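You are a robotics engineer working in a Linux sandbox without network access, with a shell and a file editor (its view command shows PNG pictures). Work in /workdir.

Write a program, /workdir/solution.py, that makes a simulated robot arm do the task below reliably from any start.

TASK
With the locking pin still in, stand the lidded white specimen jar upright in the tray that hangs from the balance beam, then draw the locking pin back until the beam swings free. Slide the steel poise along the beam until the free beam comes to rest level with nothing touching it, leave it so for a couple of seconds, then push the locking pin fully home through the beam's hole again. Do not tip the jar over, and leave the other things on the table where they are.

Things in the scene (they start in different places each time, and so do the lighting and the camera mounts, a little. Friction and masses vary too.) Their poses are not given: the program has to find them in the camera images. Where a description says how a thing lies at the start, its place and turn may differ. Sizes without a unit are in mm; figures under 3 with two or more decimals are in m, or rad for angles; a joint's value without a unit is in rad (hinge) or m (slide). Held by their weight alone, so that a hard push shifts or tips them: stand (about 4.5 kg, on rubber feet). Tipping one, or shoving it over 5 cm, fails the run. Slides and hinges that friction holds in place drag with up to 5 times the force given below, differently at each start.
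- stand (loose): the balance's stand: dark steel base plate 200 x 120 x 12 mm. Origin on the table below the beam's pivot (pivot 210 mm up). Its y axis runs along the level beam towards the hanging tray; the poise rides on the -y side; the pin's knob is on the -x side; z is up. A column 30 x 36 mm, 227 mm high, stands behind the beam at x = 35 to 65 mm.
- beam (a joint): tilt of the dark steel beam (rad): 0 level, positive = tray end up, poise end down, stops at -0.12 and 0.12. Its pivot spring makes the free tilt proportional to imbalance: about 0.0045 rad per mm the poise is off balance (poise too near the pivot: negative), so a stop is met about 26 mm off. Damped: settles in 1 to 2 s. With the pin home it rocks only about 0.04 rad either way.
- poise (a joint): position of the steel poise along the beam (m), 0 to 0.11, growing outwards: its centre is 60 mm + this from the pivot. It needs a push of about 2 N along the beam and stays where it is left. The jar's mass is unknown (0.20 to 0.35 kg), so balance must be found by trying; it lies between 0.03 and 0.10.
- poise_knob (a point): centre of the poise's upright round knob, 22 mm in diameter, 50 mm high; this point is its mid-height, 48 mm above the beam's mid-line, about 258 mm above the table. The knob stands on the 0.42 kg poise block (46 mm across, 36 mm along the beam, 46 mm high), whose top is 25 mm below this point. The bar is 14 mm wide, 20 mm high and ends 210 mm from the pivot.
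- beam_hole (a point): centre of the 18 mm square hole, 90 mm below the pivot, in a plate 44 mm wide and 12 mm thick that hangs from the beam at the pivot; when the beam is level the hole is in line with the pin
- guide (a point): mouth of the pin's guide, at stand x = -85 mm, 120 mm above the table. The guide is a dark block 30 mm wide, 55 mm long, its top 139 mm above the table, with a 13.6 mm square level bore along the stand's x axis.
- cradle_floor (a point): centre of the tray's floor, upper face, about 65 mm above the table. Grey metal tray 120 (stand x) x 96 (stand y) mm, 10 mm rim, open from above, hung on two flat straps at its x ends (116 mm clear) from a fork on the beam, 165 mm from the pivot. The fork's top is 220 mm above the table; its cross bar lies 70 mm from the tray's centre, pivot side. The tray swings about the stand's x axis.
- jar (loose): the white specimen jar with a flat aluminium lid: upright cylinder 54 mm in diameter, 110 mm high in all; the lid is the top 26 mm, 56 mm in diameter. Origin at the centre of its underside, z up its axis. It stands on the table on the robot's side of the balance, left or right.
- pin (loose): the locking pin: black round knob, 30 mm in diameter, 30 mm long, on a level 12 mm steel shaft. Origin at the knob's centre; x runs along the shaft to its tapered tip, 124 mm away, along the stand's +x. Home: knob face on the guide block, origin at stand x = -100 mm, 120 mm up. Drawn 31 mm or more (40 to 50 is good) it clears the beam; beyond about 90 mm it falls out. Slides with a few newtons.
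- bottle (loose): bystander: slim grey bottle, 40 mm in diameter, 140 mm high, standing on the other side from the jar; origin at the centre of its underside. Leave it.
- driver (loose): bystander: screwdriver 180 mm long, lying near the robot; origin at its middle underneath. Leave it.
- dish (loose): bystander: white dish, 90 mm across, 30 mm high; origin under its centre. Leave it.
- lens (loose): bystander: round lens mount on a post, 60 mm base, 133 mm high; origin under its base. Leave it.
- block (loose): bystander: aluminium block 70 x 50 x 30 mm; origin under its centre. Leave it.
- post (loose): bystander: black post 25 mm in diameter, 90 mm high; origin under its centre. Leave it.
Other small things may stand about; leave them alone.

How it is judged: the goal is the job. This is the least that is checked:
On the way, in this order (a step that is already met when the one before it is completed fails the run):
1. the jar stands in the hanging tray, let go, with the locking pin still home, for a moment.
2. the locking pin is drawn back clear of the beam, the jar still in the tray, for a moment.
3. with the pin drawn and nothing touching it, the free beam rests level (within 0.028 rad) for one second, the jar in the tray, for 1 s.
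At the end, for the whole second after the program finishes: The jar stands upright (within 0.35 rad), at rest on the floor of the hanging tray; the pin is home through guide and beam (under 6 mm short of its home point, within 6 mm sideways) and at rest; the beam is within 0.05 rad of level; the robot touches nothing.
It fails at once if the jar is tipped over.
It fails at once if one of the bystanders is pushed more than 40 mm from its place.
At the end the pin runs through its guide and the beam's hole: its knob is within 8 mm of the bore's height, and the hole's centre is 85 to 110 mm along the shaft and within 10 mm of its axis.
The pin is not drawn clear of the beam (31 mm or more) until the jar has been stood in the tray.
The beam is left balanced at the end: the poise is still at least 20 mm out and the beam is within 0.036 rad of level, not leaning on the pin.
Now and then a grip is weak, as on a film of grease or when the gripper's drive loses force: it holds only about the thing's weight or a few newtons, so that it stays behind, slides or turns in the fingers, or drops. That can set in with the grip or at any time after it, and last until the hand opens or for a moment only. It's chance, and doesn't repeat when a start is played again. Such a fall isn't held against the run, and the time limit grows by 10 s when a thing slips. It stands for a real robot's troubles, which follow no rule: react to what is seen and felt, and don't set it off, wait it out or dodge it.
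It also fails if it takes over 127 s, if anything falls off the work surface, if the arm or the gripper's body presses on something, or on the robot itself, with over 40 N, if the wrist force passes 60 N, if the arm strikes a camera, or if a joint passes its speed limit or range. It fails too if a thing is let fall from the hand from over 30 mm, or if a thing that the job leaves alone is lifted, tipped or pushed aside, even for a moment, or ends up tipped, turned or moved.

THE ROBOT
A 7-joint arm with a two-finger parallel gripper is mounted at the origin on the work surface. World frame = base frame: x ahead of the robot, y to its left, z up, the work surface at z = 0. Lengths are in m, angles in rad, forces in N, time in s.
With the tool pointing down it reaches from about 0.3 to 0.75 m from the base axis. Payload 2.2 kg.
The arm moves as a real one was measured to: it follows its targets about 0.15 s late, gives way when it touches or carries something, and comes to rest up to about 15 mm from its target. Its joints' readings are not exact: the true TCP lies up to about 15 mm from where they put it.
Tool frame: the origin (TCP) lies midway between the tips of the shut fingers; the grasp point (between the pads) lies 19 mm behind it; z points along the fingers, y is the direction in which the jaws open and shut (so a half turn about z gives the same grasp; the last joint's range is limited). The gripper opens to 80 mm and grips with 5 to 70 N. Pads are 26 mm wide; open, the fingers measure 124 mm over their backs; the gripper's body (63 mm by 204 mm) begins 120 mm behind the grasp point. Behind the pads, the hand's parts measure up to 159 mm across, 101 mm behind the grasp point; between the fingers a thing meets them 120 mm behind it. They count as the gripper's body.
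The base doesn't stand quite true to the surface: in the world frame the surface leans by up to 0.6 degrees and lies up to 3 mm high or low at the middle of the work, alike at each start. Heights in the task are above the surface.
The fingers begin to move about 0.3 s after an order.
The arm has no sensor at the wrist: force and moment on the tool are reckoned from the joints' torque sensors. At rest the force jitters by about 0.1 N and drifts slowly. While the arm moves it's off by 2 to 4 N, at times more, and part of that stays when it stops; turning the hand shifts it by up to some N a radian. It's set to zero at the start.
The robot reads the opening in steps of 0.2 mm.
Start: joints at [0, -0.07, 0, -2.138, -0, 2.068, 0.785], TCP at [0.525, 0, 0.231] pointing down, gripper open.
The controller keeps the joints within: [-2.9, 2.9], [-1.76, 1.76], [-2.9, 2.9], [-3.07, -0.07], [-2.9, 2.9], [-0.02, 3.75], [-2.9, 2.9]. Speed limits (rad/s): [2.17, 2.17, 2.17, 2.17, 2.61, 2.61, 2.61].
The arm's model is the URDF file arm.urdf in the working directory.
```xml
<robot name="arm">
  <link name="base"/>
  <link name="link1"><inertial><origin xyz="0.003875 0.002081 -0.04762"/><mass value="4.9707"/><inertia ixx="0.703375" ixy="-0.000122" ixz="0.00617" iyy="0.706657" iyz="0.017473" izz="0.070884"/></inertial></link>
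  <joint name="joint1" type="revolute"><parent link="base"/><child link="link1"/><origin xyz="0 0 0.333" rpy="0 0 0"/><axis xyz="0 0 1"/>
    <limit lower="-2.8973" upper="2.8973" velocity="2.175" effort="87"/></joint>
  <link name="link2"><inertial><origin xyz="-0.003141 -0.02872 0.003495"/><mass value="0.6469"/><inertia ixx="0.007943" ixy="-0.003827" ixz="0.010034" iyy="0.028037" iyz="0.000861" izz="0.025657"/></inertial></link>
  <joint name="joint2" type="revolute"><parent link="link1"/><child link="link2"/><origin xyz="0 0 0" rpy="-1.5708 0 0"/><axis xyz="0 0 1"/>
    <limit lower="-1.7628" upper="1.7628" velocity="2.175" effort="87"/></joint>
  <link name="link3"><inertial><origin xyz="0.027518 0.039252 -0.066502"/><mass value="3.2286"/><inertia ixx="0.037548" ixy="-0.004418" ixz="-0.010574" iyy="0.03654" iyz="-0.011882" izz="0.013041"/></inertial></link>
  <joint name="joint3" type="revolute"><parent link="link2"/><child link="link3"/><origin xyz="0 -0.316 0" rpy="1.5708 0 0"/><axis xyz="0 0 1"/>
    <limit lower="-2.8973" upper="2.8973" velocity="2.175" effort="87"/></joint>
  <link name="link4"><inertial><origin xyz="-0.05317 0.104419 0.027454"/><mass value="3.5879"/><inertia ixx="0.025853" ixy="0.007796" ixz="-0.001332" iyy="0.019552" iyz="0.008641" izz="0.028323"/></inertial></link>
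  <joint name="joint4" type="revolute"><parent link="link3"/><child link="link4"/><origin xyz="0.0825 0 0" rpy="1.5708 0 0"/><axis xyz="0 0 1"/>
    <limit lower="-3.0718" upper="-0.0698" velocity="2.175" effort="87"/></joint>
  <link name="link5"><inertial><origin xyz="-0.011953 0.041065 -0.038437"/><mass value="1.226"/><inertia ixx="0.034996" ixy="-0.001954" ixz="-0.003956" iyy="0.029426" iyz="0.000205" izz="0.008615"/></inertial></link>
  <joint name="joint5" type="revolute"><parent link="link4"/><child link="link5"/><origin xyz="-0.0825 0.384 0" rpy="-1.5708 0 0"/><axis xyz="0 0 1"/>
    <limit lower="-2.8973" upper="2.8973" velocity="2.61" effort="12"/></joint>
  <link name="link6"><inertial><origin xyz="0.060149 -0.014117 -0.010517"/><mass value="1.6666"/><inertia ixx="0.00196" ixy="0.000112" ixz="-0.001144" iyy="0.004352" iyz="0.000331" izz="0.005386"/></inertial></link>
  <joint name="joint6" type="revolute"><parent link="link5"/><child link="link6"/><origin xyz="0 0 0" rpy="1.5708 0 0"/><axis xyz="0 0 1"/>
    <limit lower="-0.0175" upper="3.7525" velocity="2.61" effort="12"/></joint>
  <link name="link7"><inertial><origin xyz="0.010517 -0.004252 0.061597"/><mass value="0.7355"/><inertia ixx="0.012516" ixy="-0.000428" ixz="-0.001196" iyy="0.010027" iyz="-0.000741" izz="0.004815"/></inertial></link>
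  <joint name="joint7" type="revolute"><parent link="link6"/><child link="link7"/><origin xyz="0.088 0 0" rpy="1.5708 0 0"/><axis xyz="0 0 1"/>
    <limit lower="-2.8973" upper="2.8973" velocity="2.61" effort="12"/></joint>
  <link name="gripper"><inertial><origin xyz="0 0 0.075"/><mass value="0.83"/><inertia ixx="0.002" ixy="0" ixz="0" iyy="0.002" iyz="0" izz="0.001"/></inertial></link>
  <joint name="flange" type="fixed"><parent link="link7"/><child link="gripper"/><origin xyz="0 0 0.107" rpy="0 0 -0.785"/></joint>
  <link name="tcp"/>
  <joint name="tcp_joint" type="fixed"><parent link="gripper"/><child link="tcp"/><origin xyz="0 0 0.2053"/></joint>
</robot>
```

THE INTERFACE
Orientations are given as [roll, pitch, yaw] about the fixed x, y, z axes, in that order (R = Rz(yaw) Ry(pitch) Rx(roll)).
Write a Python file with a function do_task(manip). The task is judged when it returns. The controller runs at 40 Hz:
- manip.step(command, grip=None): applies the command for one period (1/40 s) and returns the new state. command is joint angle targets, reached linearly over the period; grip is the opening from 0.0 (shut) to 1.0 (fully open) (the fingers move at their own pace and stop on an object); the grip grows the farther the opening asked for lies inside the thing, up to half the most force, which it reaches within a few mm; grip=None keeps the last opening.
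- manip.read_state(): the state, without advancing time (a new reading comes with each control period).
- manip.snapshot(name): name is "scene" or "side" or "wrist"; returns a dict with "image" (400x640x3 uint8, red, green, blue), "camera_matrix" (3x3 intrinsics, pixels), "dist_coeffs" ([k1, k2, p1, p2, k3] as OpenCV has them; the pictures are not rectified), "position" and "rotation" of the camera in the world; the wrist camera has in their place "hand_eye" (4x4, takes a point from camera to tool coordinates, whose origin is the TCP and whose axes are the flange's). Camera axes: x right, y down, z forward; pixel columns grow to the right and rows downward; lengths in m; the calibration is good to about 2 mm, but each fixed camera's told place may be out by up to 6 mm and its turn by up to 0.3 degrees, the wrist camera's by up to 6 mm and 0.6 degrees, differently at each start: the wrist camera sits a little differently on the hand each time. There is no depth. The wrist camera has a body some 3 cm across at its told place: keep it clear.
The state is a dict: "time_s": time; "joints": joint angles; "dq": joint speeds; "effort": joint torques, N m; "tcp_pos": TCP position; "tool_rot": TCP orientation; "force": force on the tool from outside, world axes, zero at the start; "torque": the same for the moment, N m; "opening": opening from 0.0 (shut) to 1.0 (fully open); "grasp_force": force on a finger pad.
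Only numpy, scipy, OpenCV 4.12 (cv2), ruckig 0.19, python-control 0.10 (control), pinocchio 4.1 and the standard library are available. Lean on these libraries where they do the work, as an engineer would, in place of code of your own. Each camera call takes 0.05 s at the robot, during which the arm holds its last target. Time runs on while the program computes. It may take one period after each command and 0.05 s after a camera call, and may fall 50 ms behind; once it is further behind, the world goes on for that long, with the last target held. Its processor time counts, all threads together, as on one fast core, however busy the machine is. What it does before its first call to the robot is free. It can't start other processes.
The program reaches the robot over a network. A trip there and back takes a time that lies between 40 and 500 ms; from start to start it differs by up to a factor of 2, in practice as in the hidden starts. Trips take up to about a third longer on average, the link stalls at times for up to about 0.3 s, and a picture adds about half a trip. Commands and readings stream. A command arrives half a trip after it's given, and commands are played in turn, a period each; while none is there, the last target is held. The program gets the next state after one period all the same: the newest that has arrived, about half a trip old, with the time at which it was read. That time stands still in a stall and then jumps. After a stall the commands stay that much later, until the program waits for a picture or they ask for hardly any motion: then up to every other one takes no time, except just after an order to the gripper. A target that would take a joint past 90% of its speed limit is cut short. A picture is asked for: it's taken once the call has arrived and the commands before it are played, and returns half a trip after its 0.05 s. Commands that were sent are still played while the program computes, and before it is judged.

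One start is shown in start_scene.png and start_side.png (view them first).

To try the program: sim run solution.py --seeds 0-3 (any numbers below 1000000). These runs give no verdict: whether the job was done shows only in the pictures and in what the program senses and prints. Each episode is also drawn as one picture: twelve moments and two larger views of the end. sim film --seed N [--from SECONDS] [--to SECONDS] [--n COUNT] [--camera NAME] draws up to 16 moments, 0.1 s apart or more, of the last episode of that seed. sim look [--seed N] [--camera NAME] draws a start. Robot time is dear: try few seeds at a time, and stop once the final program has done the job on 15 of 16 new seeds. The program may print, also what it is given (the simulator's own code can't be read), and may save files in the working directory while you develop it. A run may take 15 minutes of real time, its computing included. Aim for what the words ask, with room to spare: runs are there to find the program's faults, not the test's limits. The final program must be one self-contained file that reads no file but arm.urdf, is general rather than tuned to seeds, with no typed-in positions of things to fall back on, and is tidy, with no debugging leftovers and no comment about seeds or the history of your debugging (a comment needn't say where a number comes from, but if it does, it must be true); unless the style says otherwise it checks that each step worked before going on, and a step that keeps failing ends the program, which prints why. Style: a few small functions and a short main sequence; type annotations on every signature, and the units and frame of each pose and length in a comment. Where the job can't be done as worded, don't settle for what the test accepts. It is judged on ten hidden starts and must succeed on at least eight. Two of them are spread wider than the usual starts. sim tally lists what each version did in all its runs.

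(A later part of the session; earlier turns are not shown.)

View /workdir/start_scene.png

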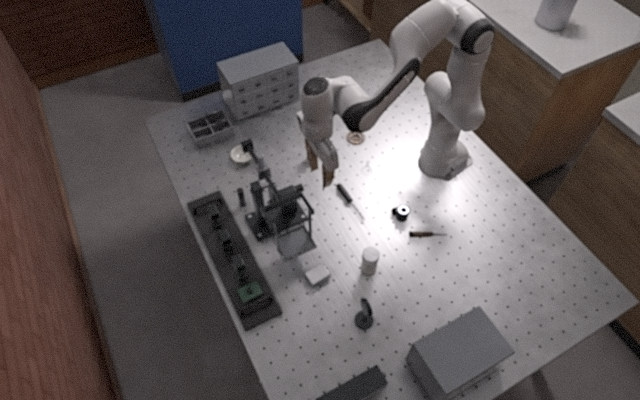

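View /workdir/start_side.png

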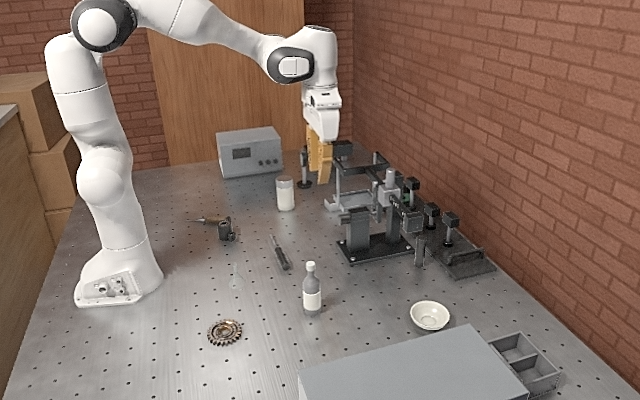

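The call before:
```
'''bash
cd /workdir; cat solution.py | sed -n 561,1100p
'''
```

```text
JOINT_FRICTION = np.array([0.8, 1.4, 0.65, 0.8, 1.0, 0.9, 0.35])  # N m
HAND_SAG = np.array([0.0, 0.0, 2.2])  # N, world: weight that the controller does not carry
BREAKAWAY = 0.0008  # rad of travel in which a joint's friction builds up
MAX_PUSH = 14.0  # N
MAX_JOINT_SPEED = 1.3  # rad / s


class Arm:
    """Moves the hand in the stand's frame, by the scene's current calibration."""

    def __init__(self, manip: Any, scene: Scene) -> None:
        self.manip, self.scene = manip, scene
        self.reading: Reading = manip.read_state()
        self.joints = np.array(self.reading["joints"])  # the readings aimed at, rad
        self.drag = np.zeros(7)  # signed share of each joint's friction that is fed forward
        self.push = np.zeros(3)  # N, stand frame: force that the hand is to exert
        self.applied = np.zeros(3)  # N, stand frame: follows `push` smoothly
        self.opening = FULL_OPENING  # m, as ordered

    def pose(self, joints: Optional[Array] = None) -> Array:
        """The hand pose now, or at the given joint readings."""
        joints = self.reading["joints"] if joints is None else joints
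        return pose_of(np.linalg.solve(self.scene.stand(), forward(joints + self.scene.x[OFFSETS]) @ DOWN))

    def gap(self) -> float:
        """Measured distance between the pads (m)."""
        return self.reading["opening"] * FULL_OPENING

    def stiffness(self) -> Array:
        """The arm's 7x7 stiffness (N m / rad)."""
        flange = jacobian(self.joints, FLANGE)
        return JOINT_STIFFNESS + flange.T @ HAND_STIFFNESS @ flange

    def send(self, speeds: Array = np.zeros(7), accelerations: Array = np.zeros(7)) -> None:
        """Command one period, leading the aim by as much as the arm would fall behind."""
        self.applied += np.clip(self.push - self.applied, -0.8, 0.8)
        flange = jacobian(self.joints, FLANGE)
        torques = (JOINT_FRICTION * self.drag + (JOINT_DAMPING + flange.T @ HAND_DAMPING @ flange) @ speeds
                   + pino.crba(ROBOT, ROBOT_DATA, self.joints) @ accelerations
                   + jacobian(self.joints, TCP)[:3].T @ (self.scene.stand()[:3, :3] @ self.applied + HAND_SAG))
        self.reading = self.manip.step(self.joints + np.linalg.solve(self.stiffness(), torques),
                                       self.opening / FULL_OPENING)

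    def hold(self, seconds: float) -> None:
        """Stay in place."""
        for _ in range(round(seconds / PERIOD)):
            self.send()

    def joint_path(self, poses: Sequence[Numbers], speed: float) -> Array:
        """Joint readings, one row per period, that take the hand through the poses at `speed` (m/s)."""
        offsets, stand, path = self.scene.x[OFFSETS], self.scene.stand(), [self.joints]
        for pose in blended_path([self.pose(self.joints), *poses], speed):
            target = within_reach(stand @ transform(pose[:3], pose[3:]) @ DOWN)
            path.append(inverse(target, path[-1] + offsets) - offsets)
        return np.array(path)

    def can_follow(self, poses: Sequence[Numbers]) -> bool:
        """Whether the hand poses can be passed without a whipping wrist or a tightly folded elbow."""
        try:
            path = self.joint_path(poses, 0.3)
        except Failure:
            return False
        return np.abs(np.diff(path, axis=0)).max() < 2.5 * PERIOD and path[:, 3].min() > -2.92

    def move(self, *poses: Numbers, speed: float = 0.3, push: Numbers = (0.0, 0.0, 0.0)) -> None:
        """Go through hand poses at up to `speed` (m/s), exerting `push` (N, stand frame)."""
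        path = self.joint_path(poses, speed)
        stretch = max(np.abs(np.diff(path, axis=0)).max() / PERIOD / MAX_JOINT_SPEED, 1.0)
        ticks = np.arange(-1, len(path) * stretch + 2) / stretch
        path = np.column_stack([np.interp(ticks, np.arange(len(path)), joint) for joint in path.T])
        speeds, self.push = np.gradient(path, PERIOD, axis=0), np.array(push, float)
        for joints, rates, accelerations in zip(path, speeds, np.gradient(speeds, PERIOD, axis=0)):
            self.joints = joints
            self.drag = np.clip(self.drag + np.clip(rates * PERIOD / BREAKAWAY, -0.5, 0.5), -1, 1)
            self.send(rates, accelerations)

    def look(self) -> View:
        """Come to rest and take a wrist picture; by then every command has been played."""
        for _ in range(3):
            self.hold(0.1)
            shot = self.manip.snapshot("wrist")
            self.reading = self.manip.read_state()
            if np.abs(self.reading["dq"]).max() < 0.05:
                break
        return View(shot, self.reading)

    def settle(self, tolerance: Numbers, tries: int = 3) -> View:
        """Push harder until the TCP is within `tolerance` (m, per stand axis) of where it was sent."""
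        view = self.look()
        for _ in range(tries):
            error = (self.pose(self.joints) - self.pose())[:3]
            if np.all(np.abs(error) < tolerance):
                break
            tcp = self.scene.stand()[:3, :3].T @ jacobian(self.joints, TCP)[:3]
            yielding = np.linalg.solve(self.stiffness(), tcp.T)
            force = 0.85 * np.linalg.solve(tcp @ yielding, error)
            self.drag = np.clip(self.drag + yielding @ force / BREAKAWAY, -1, 1)
            self.push = self.push + force
            self.push *= MAX_PUSH / max(np.linalg.norm(self.push), MAX_PUSH)
            self.hold(0.35)
            view = self.look()
        return view

    def grip(self, width: float) -> None:
        """Close the fingers on a thing `width` (m) across, which sinks a little into the pads."""
        travel, self.opening = self.gap() - width, width - 0.012
        self.hold(0.45 + travel / 0.09)
        self.look()
        if not -0.007 < self.gap() - width < 0.004:
            raise Failure(f"the fingers closed to {self.gap() / MM:.0f} mm, not {width / MM:.0f} mm")

    def release(self, opening: float) -> None:
        """Stop pushing and open the fingers to `opening` (m)."""
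        self.push, self.opening = np.zeros(3), opening
        self.hold(0.45 + (opening - self.gap()) / 0.09)


# ------------------------------------------------------------------------- getting at the jar

JAR_GRIP = 0.076  # m from the jar's underside up to the TCP
JAR_OPENING = 0.074  # m
JAR_RADIUS = 0.028  # m
SAFE_HEIGHT = 0.315  # m: TCP height at which the empty hand passes over the balance
ROOM = 0.007  # m that the hand keeps from the balance

# Faces of the open fingers, their holders, the gripper's body and the camera (mm, z-up hand frame).
HAND_HULLS = [ConvexHull(corners * MM).equations for corners in (
    *(FINGER * (1, side, -1) + (0, side * JAR_OPENING / MM / 2, 0) for side in (1, -1)),
    box((-25, 25), (-80, 80), (118, 140)),
    box((-32, 32), (-102, 102), (139, 300)),
    box((30, 87), (-12, 32), (165, 230)))]


def hand(position: Numbers, yaw: float = 0.0) -> Array:
    """Hand pose with the fingers straight down and the TCP at `position` (m, stand frame)."""
    return np.array([*position, 0.0, 0.0, yaw])


def raised(pose: Numbers, height: float) -> Array:
    """A hand pose moved to another height (m above the table)."""
    return np.array([*pose[:2], height, *pose[3:]])


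def balance_points(scene: Scene, view: View) -> Array:
    """Points along all the balance's edges (m, stand frame)."""
    frames = scene.frames(view)
    frames = np.linalg.inv(frames[Part.STAND]) @ frames
    return np.vstack([apply(frames[body.part], body.points) for body in SOLIDS if body.part < Part.JAR])


def hand_has_room(obstacles: Array, poses: Sequence[Array], room: float) -> bool:
    """Whether the hand stays `room` (m) from the obstacle points all along its way through the poses."""
    for pose in blended_path(poses, 0.2)[::-3]:
        local = np.linalg.solve(transform(pose[:3], pose[3:]), np.c_[obstacles, np.ones(len(obstacles))].T)
        if any((hull @ local).max(axis=0).min() < room for hull in HAND_HULLS):
            return False
    return True


def jar_room(obstacles: Array, base: Array, height: float) -> float:
    """Sideways room (m) of a jar at `base` (m, stand frame) from the obstacle points below `height`."""
    return np.linalg.norm(obstacles[obstacles[:, 2] < height, :2] - base[:2], axis=1).min() - JAR_RADIUS


def approach(base: Array, lean: float, yaw: float) -> list[Array]:
    """Hand poses from above down to the lid of a jar at `base` (m, stand frame), leaning back by `lean`."""
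    pads = transform(base + (0, 0, JAR_GRIP + 0.019), (0, -lean, yaw))
    top, near, grasp = (pose_of(pads @ transform((0, 0, back))) for back in (0.14, 0.07, -0.019))
    return [hand((*top[:2], SAFE_HEIGHT), yaw), near, grasp]


def plan_lift(arm: Arm, obstacles: Array, base: Array, room: float) -> Optional[list[Array]]:
    """An upright approach to a jar at `base` (m, stand frame) that can be lifted straight up, if any."""
    if jar_room(obstacles, base, np.inf) > room - 2 * MM:
        for yaw in (0.0, 0.4, -0.4, 1.5, -1.5):
            poses = approach(base, 0.0, yaw)
            if hand_has_room(obstacles, poses, room) and arm.can_follow(poses):
                return poses
    return None


def plan_pull(arm: Arm, obstacles: Array, base: Array) -> tuple[list[Array], list[Array]]:
    """Leaning approaches to a jar too close to the balance, and to the nearest free place behind it."""
    least_room = min(jar_room(obstacles, base, 0.13), ROOM) - MM
    leans, yaws = np.arange(0.2, 1.0, 0.15), sorted(np.arange(4, -5, -1) * 0.3, key=abs)  # rad, mildest first
    for lean, yaw in itertools.product(leans, yaws):
        way_in = approach(base, lean, yaw)
        if not hand_has_room(obstacles, way_in, ROOM) or not arm.can_follow(way_in):
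            continue
        for distance in np.arange(0.015, 0.17, 0.015):
            place = base - distance * np.array([np.cos(yaw), np.sin(yaw), 0])
            way_out = approach(place, lean, yaw)
            if jar_room(obstacles, place, 0.13) < least_room:
                break
            if plan_lift(arm, obstacles, place, ROOM + 0.004):
                retreat = way_out[::-1]
                if hand_has_room(obstacles, way_in[-1:] + retreat, ROOM) and arm.can_follow(way_in + retreat):
                    return way_in, way_out
                break
    raise Failure("the hand cannot get at the jar")


# -------------------------------------------------------------------------------------- the task

FIRST_VIEW = (0.43, 0.0, 0.45, 0.0, -0.35, 0.0)  # hand pose in the world: sees the table ahead
TABLE_VIEWS = ((0.35, 0.13, 0.37, 0.0, -0.1, 0.0), (0.35, -0.13, 0.37, 0.0, -0.1, 0.0))  # likewise, nearer by
OVERVIEW = (-0.065, -0.005, 0.335, 0.0, -0.3, 0.0)  # hand pose: sees the whole balance from above
SLANT_VIEW = (-0.155, -0.005, 0.320, 0.0, -0.47, 0.0)  # hand pose: shows the beam's tilt best
CARRY_HEIGHT = 0.345  # m: TCP height at which the jar passes over the fork
FIRM_GRIP = 25.0  # N on a pad
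EMPTY_GAP = 0.048  # m between the pads below which they no longer hold the jar
JAR_WEIGHT = (0.0, 0.0, 2.7)  # N, stand frame: carries a middling jar
TRAY_YAW = 0.7  # rad: the fingers' thick roots fit in the fork only across its corners
PIN_GRIP = np.array([-0.005, 0.0, -0.014])  # m, stand axes: TCP from the knob's centre, clear of the guide
PIN_DRAW = 0.046  # m
PIN_OPENING, POISE_OPENING = 0.048, 0.044  # m between the pads on the way to each knob
POISE_GRIP = 0.035  # m from the beam's mid-line up to the TCP
POISE_LAG = 0.16 * MM  # m per N that the knob trails the hand as the pads give
LEVEL = 0.010  # rad: tilt that counts as level
LEVEL_WHEN_LATE = 0.020  # rad: likewise, once there is no time for another slide
LATE = 98.0  # s


def report(arm: Arm, message: str) -> None:
    """Print a message with the robot's time."""
    print(f"{arm.reading['time_s']:5.1f} s: {message}")


def attempt(step: Callable[[Arm, Scene], None], arm: Arm, scene: Scene, tries: int = 3) -> None:
    """Run a step until it works."""
    for _ in range(tries):
        try:
            step(arm, scene)
        except Failure as failure:
            report(arm, f"{step.__name__} failed: {failure}")
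        else:
            report(arm, f"{step.__name__} done: beam {scene.x[TILT]:+.3f} rad, poise {scene.x[POISE] / MM:.1f} mm, "
                        f"pin {scene.x[DRAWN] / MM:.1f} mm out")
            return
    raise Failure(f"{step.__name__} failed {tries} times")


def rise_to(arm: Arm, pose: Numbers) -> None:
    """Go to a hand pose above the balance, straight up at first if the hand is low."""
    here = arm.pose(arm.joints)
    arm.move(*([raised(here, SAFE_HEIGHT)] if here[2] < SAFE_HEIGHT - 0.01 else []), pose)


def look_from(arm: Arm, world_pose: Numbers) -> View:
    """Take a picture from a hand pose given in the world."""
    rise_to(arm, pose_of(np.linalg.solve(arm.scene.stand(), transform(world_pose[:3], world_pose[3:]))))
    return arm.look()


def inspect(arm: Arm, scene: Scene, pose: Numbers = OVERVIEW) -> View:
    """Go to a viewing hand pose, if not there yet, and measure the beam, the poise and the pin."""
    arm.opening = max(arm.opening, 0.060)
    if np.abs(arm.pose(arm.joints) - pose)[:3].max() > 0.01:
        rise_to(arm, pose)
        scene.allow_for_nudge()
    view = arm.look()
    find_tilt(scene, view)
    find_poise(scene, view)
    if pose is OVERVIEW:
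        find_pin(scene, view)
    shares = scene.fit(view, RIGID_PARTS, (6, 4, 3, 2, 1.5))
    if shares[[Part.STAND, Part.BEAM, Part.POISE]].min() < 0.3:
        raise Failure("cannot make out the balance")
    return view


def survey(arm: Arm, scene: Scene) -> None:
    """Calibrate the camera, find the balance and confirm it from close by."""
    scene.assume(STAND, 0.0, 0.0)
    view = look_from(arm, FIRST_VIEW)
    find_fingers(scene, view)
    find_balance(scene, view)
    scene.fit(inspect(arm, scene), FINGERS, (3, 2, 1.5))


def jar_in_tray(scene: Scene, view: View) -> bool:
    """Whether the picture shows the jar standing upright on the tray's floor."""
    steps = np.arange(-32, 32.1, 1.5) * MM
    scene.jar_on, scene.x[JAR] = "tray", (0, 0, -TRAY_DROP, 0, 0, 0)
    scene.assume(SWING, 0.0, 0.02)
    shift = scene.best_shift(view, Part.JAR, box(steps, steps, [0.0]))
    scene.assume(JAR, scene.x[JAR] + (*shift, 0, 0, 0), (3 * MM, 3 * MM, MM, 0.02, 0.01, 0))
    return scene.fit(view, [Part.JAR], (3, 2, 1.5))[Part.JAR] > 0.45


def confirm_jar(arm: Arm, scene: Scene, place: Array, earlier: list[View]) -> bool:
    """Look from close by for the jar standing at `place` (m, stand frame), and refine its position."""
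    outwards = np.sign(apply(scene.stand(), place)[1])
    rise_to(arm, (place[0] - 0.06, place[1] + 0.09 * outwards, SAFE_HEIGHT, 0, -0.15, 0))
    scene.assume(JAR, (*place, 0, 0, 0), (4 * MM, 4 * MM, 0, 0, 0, 0))
    shares = [scene.fit(view, [Part.JAR], (4, 3, 2, 1.5))[Part.JAR] for view in (*earlier, arm.look())]
    return shares[-1] > 0.35 and np.mean(sorted(shares)[-3:]) > 0.5


def find_jar(arm: Arm, scene: Scene) -> View:
    """Find the jar standing on the table; returns one of the pictures."""
    arm.opening, views = FULL_OPENING, [arm.look()]
    for pose in TABLE_VIEWS:
        views.append(look_from(arm, pose))
        scene.fit(views[-1], RIGID_PARTS + FINGERS)
    if not any(confirm_jar(arm, scene, place, views) for place in jar_candidates(scene, views)[:3]):
        raise Failure("cannot find the jar standing on the table")
    return views[0]


def measure_held_jar(scene: Scene, view: View) -> bool:
    """Fit the jar's pose in the upright hand; returns whether it is still there."""
    if view.opening < EMPTY_GAP:
        return False
    before = scene.x[JAR].copy() if scene.jar_on == "hand" else np.array([0, 0, -JAR_GRIP, 0, 0, 0])
    scene.jar_on, scene.x[JAR] = "hand", (0, 0, -JAR_GRIP - 0.01, 0, 0, 0)
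    shifts = box(np.arange(-8, 8.1) * MM, [-MM, 0, MM], np.arange(-24, 16.1) * MM)
    searched, fits = scene.x[JAR] + (*scene.best_shift(view, Part.JAR, shifts), 0, 0, 0), []
    for guess, handicap in ((before, 0.0), (searched, 0.1)):
        scene.assume(JAR, guess, (3 * MM, MM, 3 * MM, 0.005, 0.05, 0))
        fits.append((scene.fit(view, [Part.JAR], (6, 4, 3, 2))[Part.JAR] - handicap, scene.x[JAR].copy()))
    scene.assume(JAR, max(fits, key=lambda fit: fit[0])[1], 0.0)
    return True


def grip_jar(arm: Arm, way_in: list[Array]) -> None:
    """Come down on the jar and close on its lid; backs out again if that fails."""
    arm.opening = JAR_OPENING
    already_down = arm.pose()[2] < 0.12  # m above the table
    arm.move(*(way_in[-1:] if already_down else way_in), speed=0.2)
    arm.settle([2.5 * MM] * 3)
    try:
        arm.grip(2 * JAR_RADIUS)
    except Failure:
        leave_jar(arm, way_in)
        raise


def leave_jar(arm: Arm, way_in: list[Array]) -> None:
    """Let go of the standing jar and back out along an approach."""
    arm.release(JAR_OPENING)
    arm.move(*way_in[-2::-1], speed=0.2)


def pull_jar_clear(arm: Arm, scene: Scene, obstacles: Array) -> None:
    """Move the jar out from under the balance with a leaning hand and stand it on the table again."""
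    base = scene.x[JAR][:3].copy()
    way_in, way_out = plan_pull(arm, obstacles, base)
    report(arm, "the jar is too close to the balance; pulling it clear first")
    grip_jar(arm, way_in)
    arm.move(*(raised(way[-1], way[-1][2] + 0.008) for way in (way_in, way_out)), speed=0.08, push=JAR_WEIGHT)
    arm.move(way_out[-1])
    leave_jar(arm, way_out)
    if not confirm_jar(arm, scene, base + (way_out[-1] - way_in[-1])[:3], []):
        raise Failure("the jar did not come along")


def pick_jar(arm: Arm, scene: Scene) -> None:
    """Find the jar and lift it just off the table in a firm grip."""
    obstacles = balance_points(scene, find_jar(arm, scene))
    if not plan_lift(arm, obstacles, scene.x[JAR][:3], ROOM):
        pull_jar_clear(arm, scene, obstacles)
    way_in = plan_lift(arm, obstacles, scene.x[JAR][:3], ROOM)
    if not way_in:
        raise Failure("the jar is still too close to the balance")
    for _ in range(3):
        scene.jar_on = "table"
        grip_jar(arm, way_in)
        arm.move(raised(way_in[-1], JAR_GRIP + 0.018), push=JAR_WEIGHT)
        held = measure_held_jar(scene, arm.look())
        slid = -JAR_GRIP - scene.x[JAR][2] if held else 0.018
        if slid < 0.011 and arm.reading["grasp_force"] > FIRM_GRIP:
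            return
        report(arm, "the grip on the jar is weak; taking it again")
        arm.move(raised(way_in[-1], JAR_GRIP + np.clip(slid - 3 * MM, 0, 0.015)))
        arm.release(JAR_OPENING)
    leave_jar(arm, way_in)
    raise Failure("the jar keeps sliding in the fingers")


def pose_to_set_down(scene: Scene, clearance: float) -> Array:
    """Hand pose that holds the jar upright, `clearance` (m) over the middle of the loaded tray."""
    floor = apply(tray_frame(-TILT_LOCKED, 0.0), np.array([0, 0, clearance - TRAY_DROP]))
    return pose_of(transform(floor, (0, 0, TRAY_YAW)) @ np.linalg.inv(transform(scene.x[JAR][:3], scene.x[JAR][3:])))


def set_jar_down(arm: Arm, scene: Scene) -> None:
    """Lower the held jar until it has pressed the beam over against the pin; stops if the jar is gone."""
    view = arm.look()
    if not measure_held_jar(scene, view):
        return
    scene.fit(view, RIGID_PARTS)
    arm.move(pose_to_set_down(scene, 0.025), speed=0.1, push=JAR_WEIGHT)
    view, clearance = arm.settle([2 * MM, 2 * MM, 4 * MM]), -MM
    for _ in range(3):
        if not measure_held_jar(scene, view):
            return
        arm.move(pose_to_set_down(scene, clearance), speed=0.05, push=arm.push * (1, 1, 0))
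        view = arm.look()
        find_tilt(scene, view)
        shares = scene.fit(view, RIGID_PARTS)
        if scene.x[TILT] < -0.03 or shares[Part.BEAM] < 0.45:
            return
        clearance -= min(TRAY_ARM * (scene.x[TILT] + TILT_LOCKED), 0.008)


def load_tray(arm: Arm, scene: Scene) -> None:
    """Stand the jar in the tray and let go of it."""
    pick_jar(arm, scene)
    here, over = raised(arm.pose(arm.joints), CARRY_HEIGHT), pose_to_set_down(scene, 0.055)
    round_poise = [hand((-0.11, y, CARRY_HEIGHT)) for y in (-0.15, 0.0) if here[1] < y - 0.03 and here[0] > -0.15]
    arm.move(here, *round_poise, raised(over, CARRY_HEIGHT), over, push=JAR_WEIGHT)
    set_jar_down(arm, scene)
    if arm.gap() < EMPTY_GAP:
        report(arm, "the jar has slipped out of the fingers")
    arm.release(0.063)  # m: any wider and the fingers would near the fork
    if not jar_in_tray(scene, inspect(arm, scene)) or scene.x[TILT] > 0.0:  # an empty tray hangs high
        raise Failure("the jar is not standing in the tray")


def draw_pin(arm: Arm, scene: Scene) -> None:
    """Pull the pin clear of the beam and leave it in its guide."""
    grasp, arm.opening = hand(PIN_HOME - (scene.x[DRAWN], 0, scene.x[DROOP]) + PIN_GRIP), PIN_OPENING
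    try:
        arm.move(raised(grasp, 0.27), grasp, speed=0.25)
        arm.settle([2 * MM, 1.5 * MM, 3 * MM])
        arm.grip(0.030)
        arm.move(hand(PIN_HOME - (PIN_DRAW, 0, 0) + PIN_GRIP), speed=0.06, push=arm.push - (1, 0, 0))
        arm.settle([4 * MM, np.inf, np.inf])
    finally:
        arm.release(PIN_OPENING)
        inspect(arm, scene)
    if not 0.036 < scene.x[DRAWN] < 0.070:
        raise Failure(f"the pin is {scene.x[DRAWN] / MM:.0f} mm out")


def slide_poise(arm: Arm, scene: Scene, goal: float, drag: float) -> tuple[float, float]:
    """Take the poise by its knob to `goal` (m along its travel), bringing the beam level on the way.

    `drag` is the force (N) it is thought to need. Returns where the hand has left it, and the force felt.
    """
    def on_knob(tilt: float, poise: float, height: float) -> Array:
        """Hand pose in line with the knob, `height` (m) above the beam's mid-line."""
        return pose_of(poise_frame(tilt, poise) @ transform((0, 0, height)))

    tilt, poise, arm.opening = scene.x[TILT], scene.x[POISE], POISE_OPENING
    way = np.sign(goal - poise)
    arm.move(on_knob(tilt, poise, 0.105), on_knob(tilt, poise, POISE_GRIP), speed=0.25)
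    arm.settle([2.5 * MM] * 3)
    try:
        arm.grip(0.022)
        arm.move(on_knob(0.0, goal + way * POISE_LAG * drag, POISE_GRIP), speed=0.05, push=(0, -0.8 * way * drag, 0))
        arm.settle([np.inf, 0.7 * MM, np.inf])
        drag = abs(arm.push[1])
        return -arm.pose()[1] - POISE_ZERO - way * POISE_LAG * drag, drag
    finally:
        arm.release(POISE_OPENING)


def resting_tilt(arm: Arm, scene: Scene) -> float:
    """The free beam's tilt (rad) once it has stopped swinging."""
    inspect(arm, scene, SLANT_VIEW)
    for _ in range(8):
        before = scene.x[TILT]
        arm.hold(0.2)
        inspect(arm, scene, SLANT_VIEW)
        if abs(scene.x[TILT] - before) < 0.003:
            return scene.x[TILT]
    raise Failure("the beam does not come to rest")


def balance_point(tilt: float, poise: float) -> float:
    """Where the poise should go (m along its travel), from the free tilt (rad) with it at `poise`."""
    goal, low, high = poise - tilt / TILT_PER_METRE, 0.030, 0.100  # m: it lies between low and high
    if abs(tilt) > TILT_STOP - 0.01:  # on a stop, the tilt only bounds the balance point
        goal = (max(goal, low) + high) / 2 if tilt < 0 else (low + min(goal, high)) / 2
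    return float(np.clip(goal, 0.023, 0.107))


def is_level(arm: Arm, tilt: float, slack: float = 0.0) -> bool:
    """Whether a tilt (rad) is small enough, give or take `slack` (rad)."""
    return abs(tilt) < slack + (LEVEL if arm.reading["time_s"] < LATE else LEVEL_WHEN_LATE)


def balance_beam(arm: Arm, scene: Scene) -> None:
    """Slide the poise until the free beam rests level, and leave it so for a couple of seconds."""
    drag, offset = 2.5, 0.0  # N that the poise needs; m that it ends up beyond where the hand puts it
    tilt = resting_tilt(arm, scene)
    for _ in range(5):
        if not is_level(arm, tilt):
            left_at, drag = slide_poise(arm, scene, balance_point(tilt, scene.x[POISE]) - offset, drag)
            tilt = resting_tilt(arm, scene)
            report(arm, f"with the poise at {scene.x[POISE] / MM:.1f} mm the beam rests at {tilt:+.3f} rad")
            offset = scene.x[POISE] - left_at if abs(scene.x[POISE] - left_at) < 3 * MM else offset
        if is_level(arm, tilt):
            arm.hold(1.5)
            inspect(arm, scene, SLANT_VIEW)
            tilt = scene.x[TILT]
            if is_level(arm, tilt, slack=0.003):
                return
    raise Failure(f"the beam still tilts by {tilt:.3f} rad")


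def lock_beam(arm: Arm, scene: Scene) -> None:
    """Push the pin home with the side of the shut fingers."""
    touch = hand(PIN_HOME + (-0.028, 0, -0.016))  # hand pose against the knob of the pin at home
    behind, arm.opening = touch - (max(scene.x[DRAWN], PIN_DRAW) + 0.012, 0, 0, 0, 0, 0), 0.0
    arm.move(raised(behind, 0.27), behind, speed=0.25)
    arm.move(touch, speed=0.05)
    for force in (6.0, 12.0, 18.0):  # N along the pin
        arm.push = np.array([force, 0.0, 0.0])
        arm.hold(0.4)
        arm.look()
        if arm.pose()[0] > touch[0] - 2 * MM:
            break
    arm.push = np.zeros(3)
    arm.move(arm.pose() - (0.015, 0, 0, 0, 0, 0))
    arm.opening = FULL_OPENING
    inspect(arm, scene)
    if scene.x[DRAWN] > 3 * MM:
        raise Failure(f"the pin is still {scene.x[DRAWN] / MM:.0f} mm out")


def check_result(arm: Arm, scene: Scene) -> None:
    """Make sure that the locked beam is still level with the jar standing in its tray."""
    if not jar_in_tray(scene, inspect(arm, scene)):
        raise Failure("the jar is not standing in the tray")
    if abs(scene.x[TILT]) > 0.028:
        raise Failure(f"the locked beam tilts by {scene.x[TILT]:.3f} rad")


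def do_task(manip: Any) -> None:
    """Load the tray, free the beam, balance it and lock it again."""
    cv2.setNumThreads(1)
    scene = Scene()
    arm = Arm(manip, scene)
    try:
        for step in (survey, load_tray, draw_pin, balance_beam, lock_beam, check_result):
            attempt(step, arm, scene)
    except Failure as failure:
```

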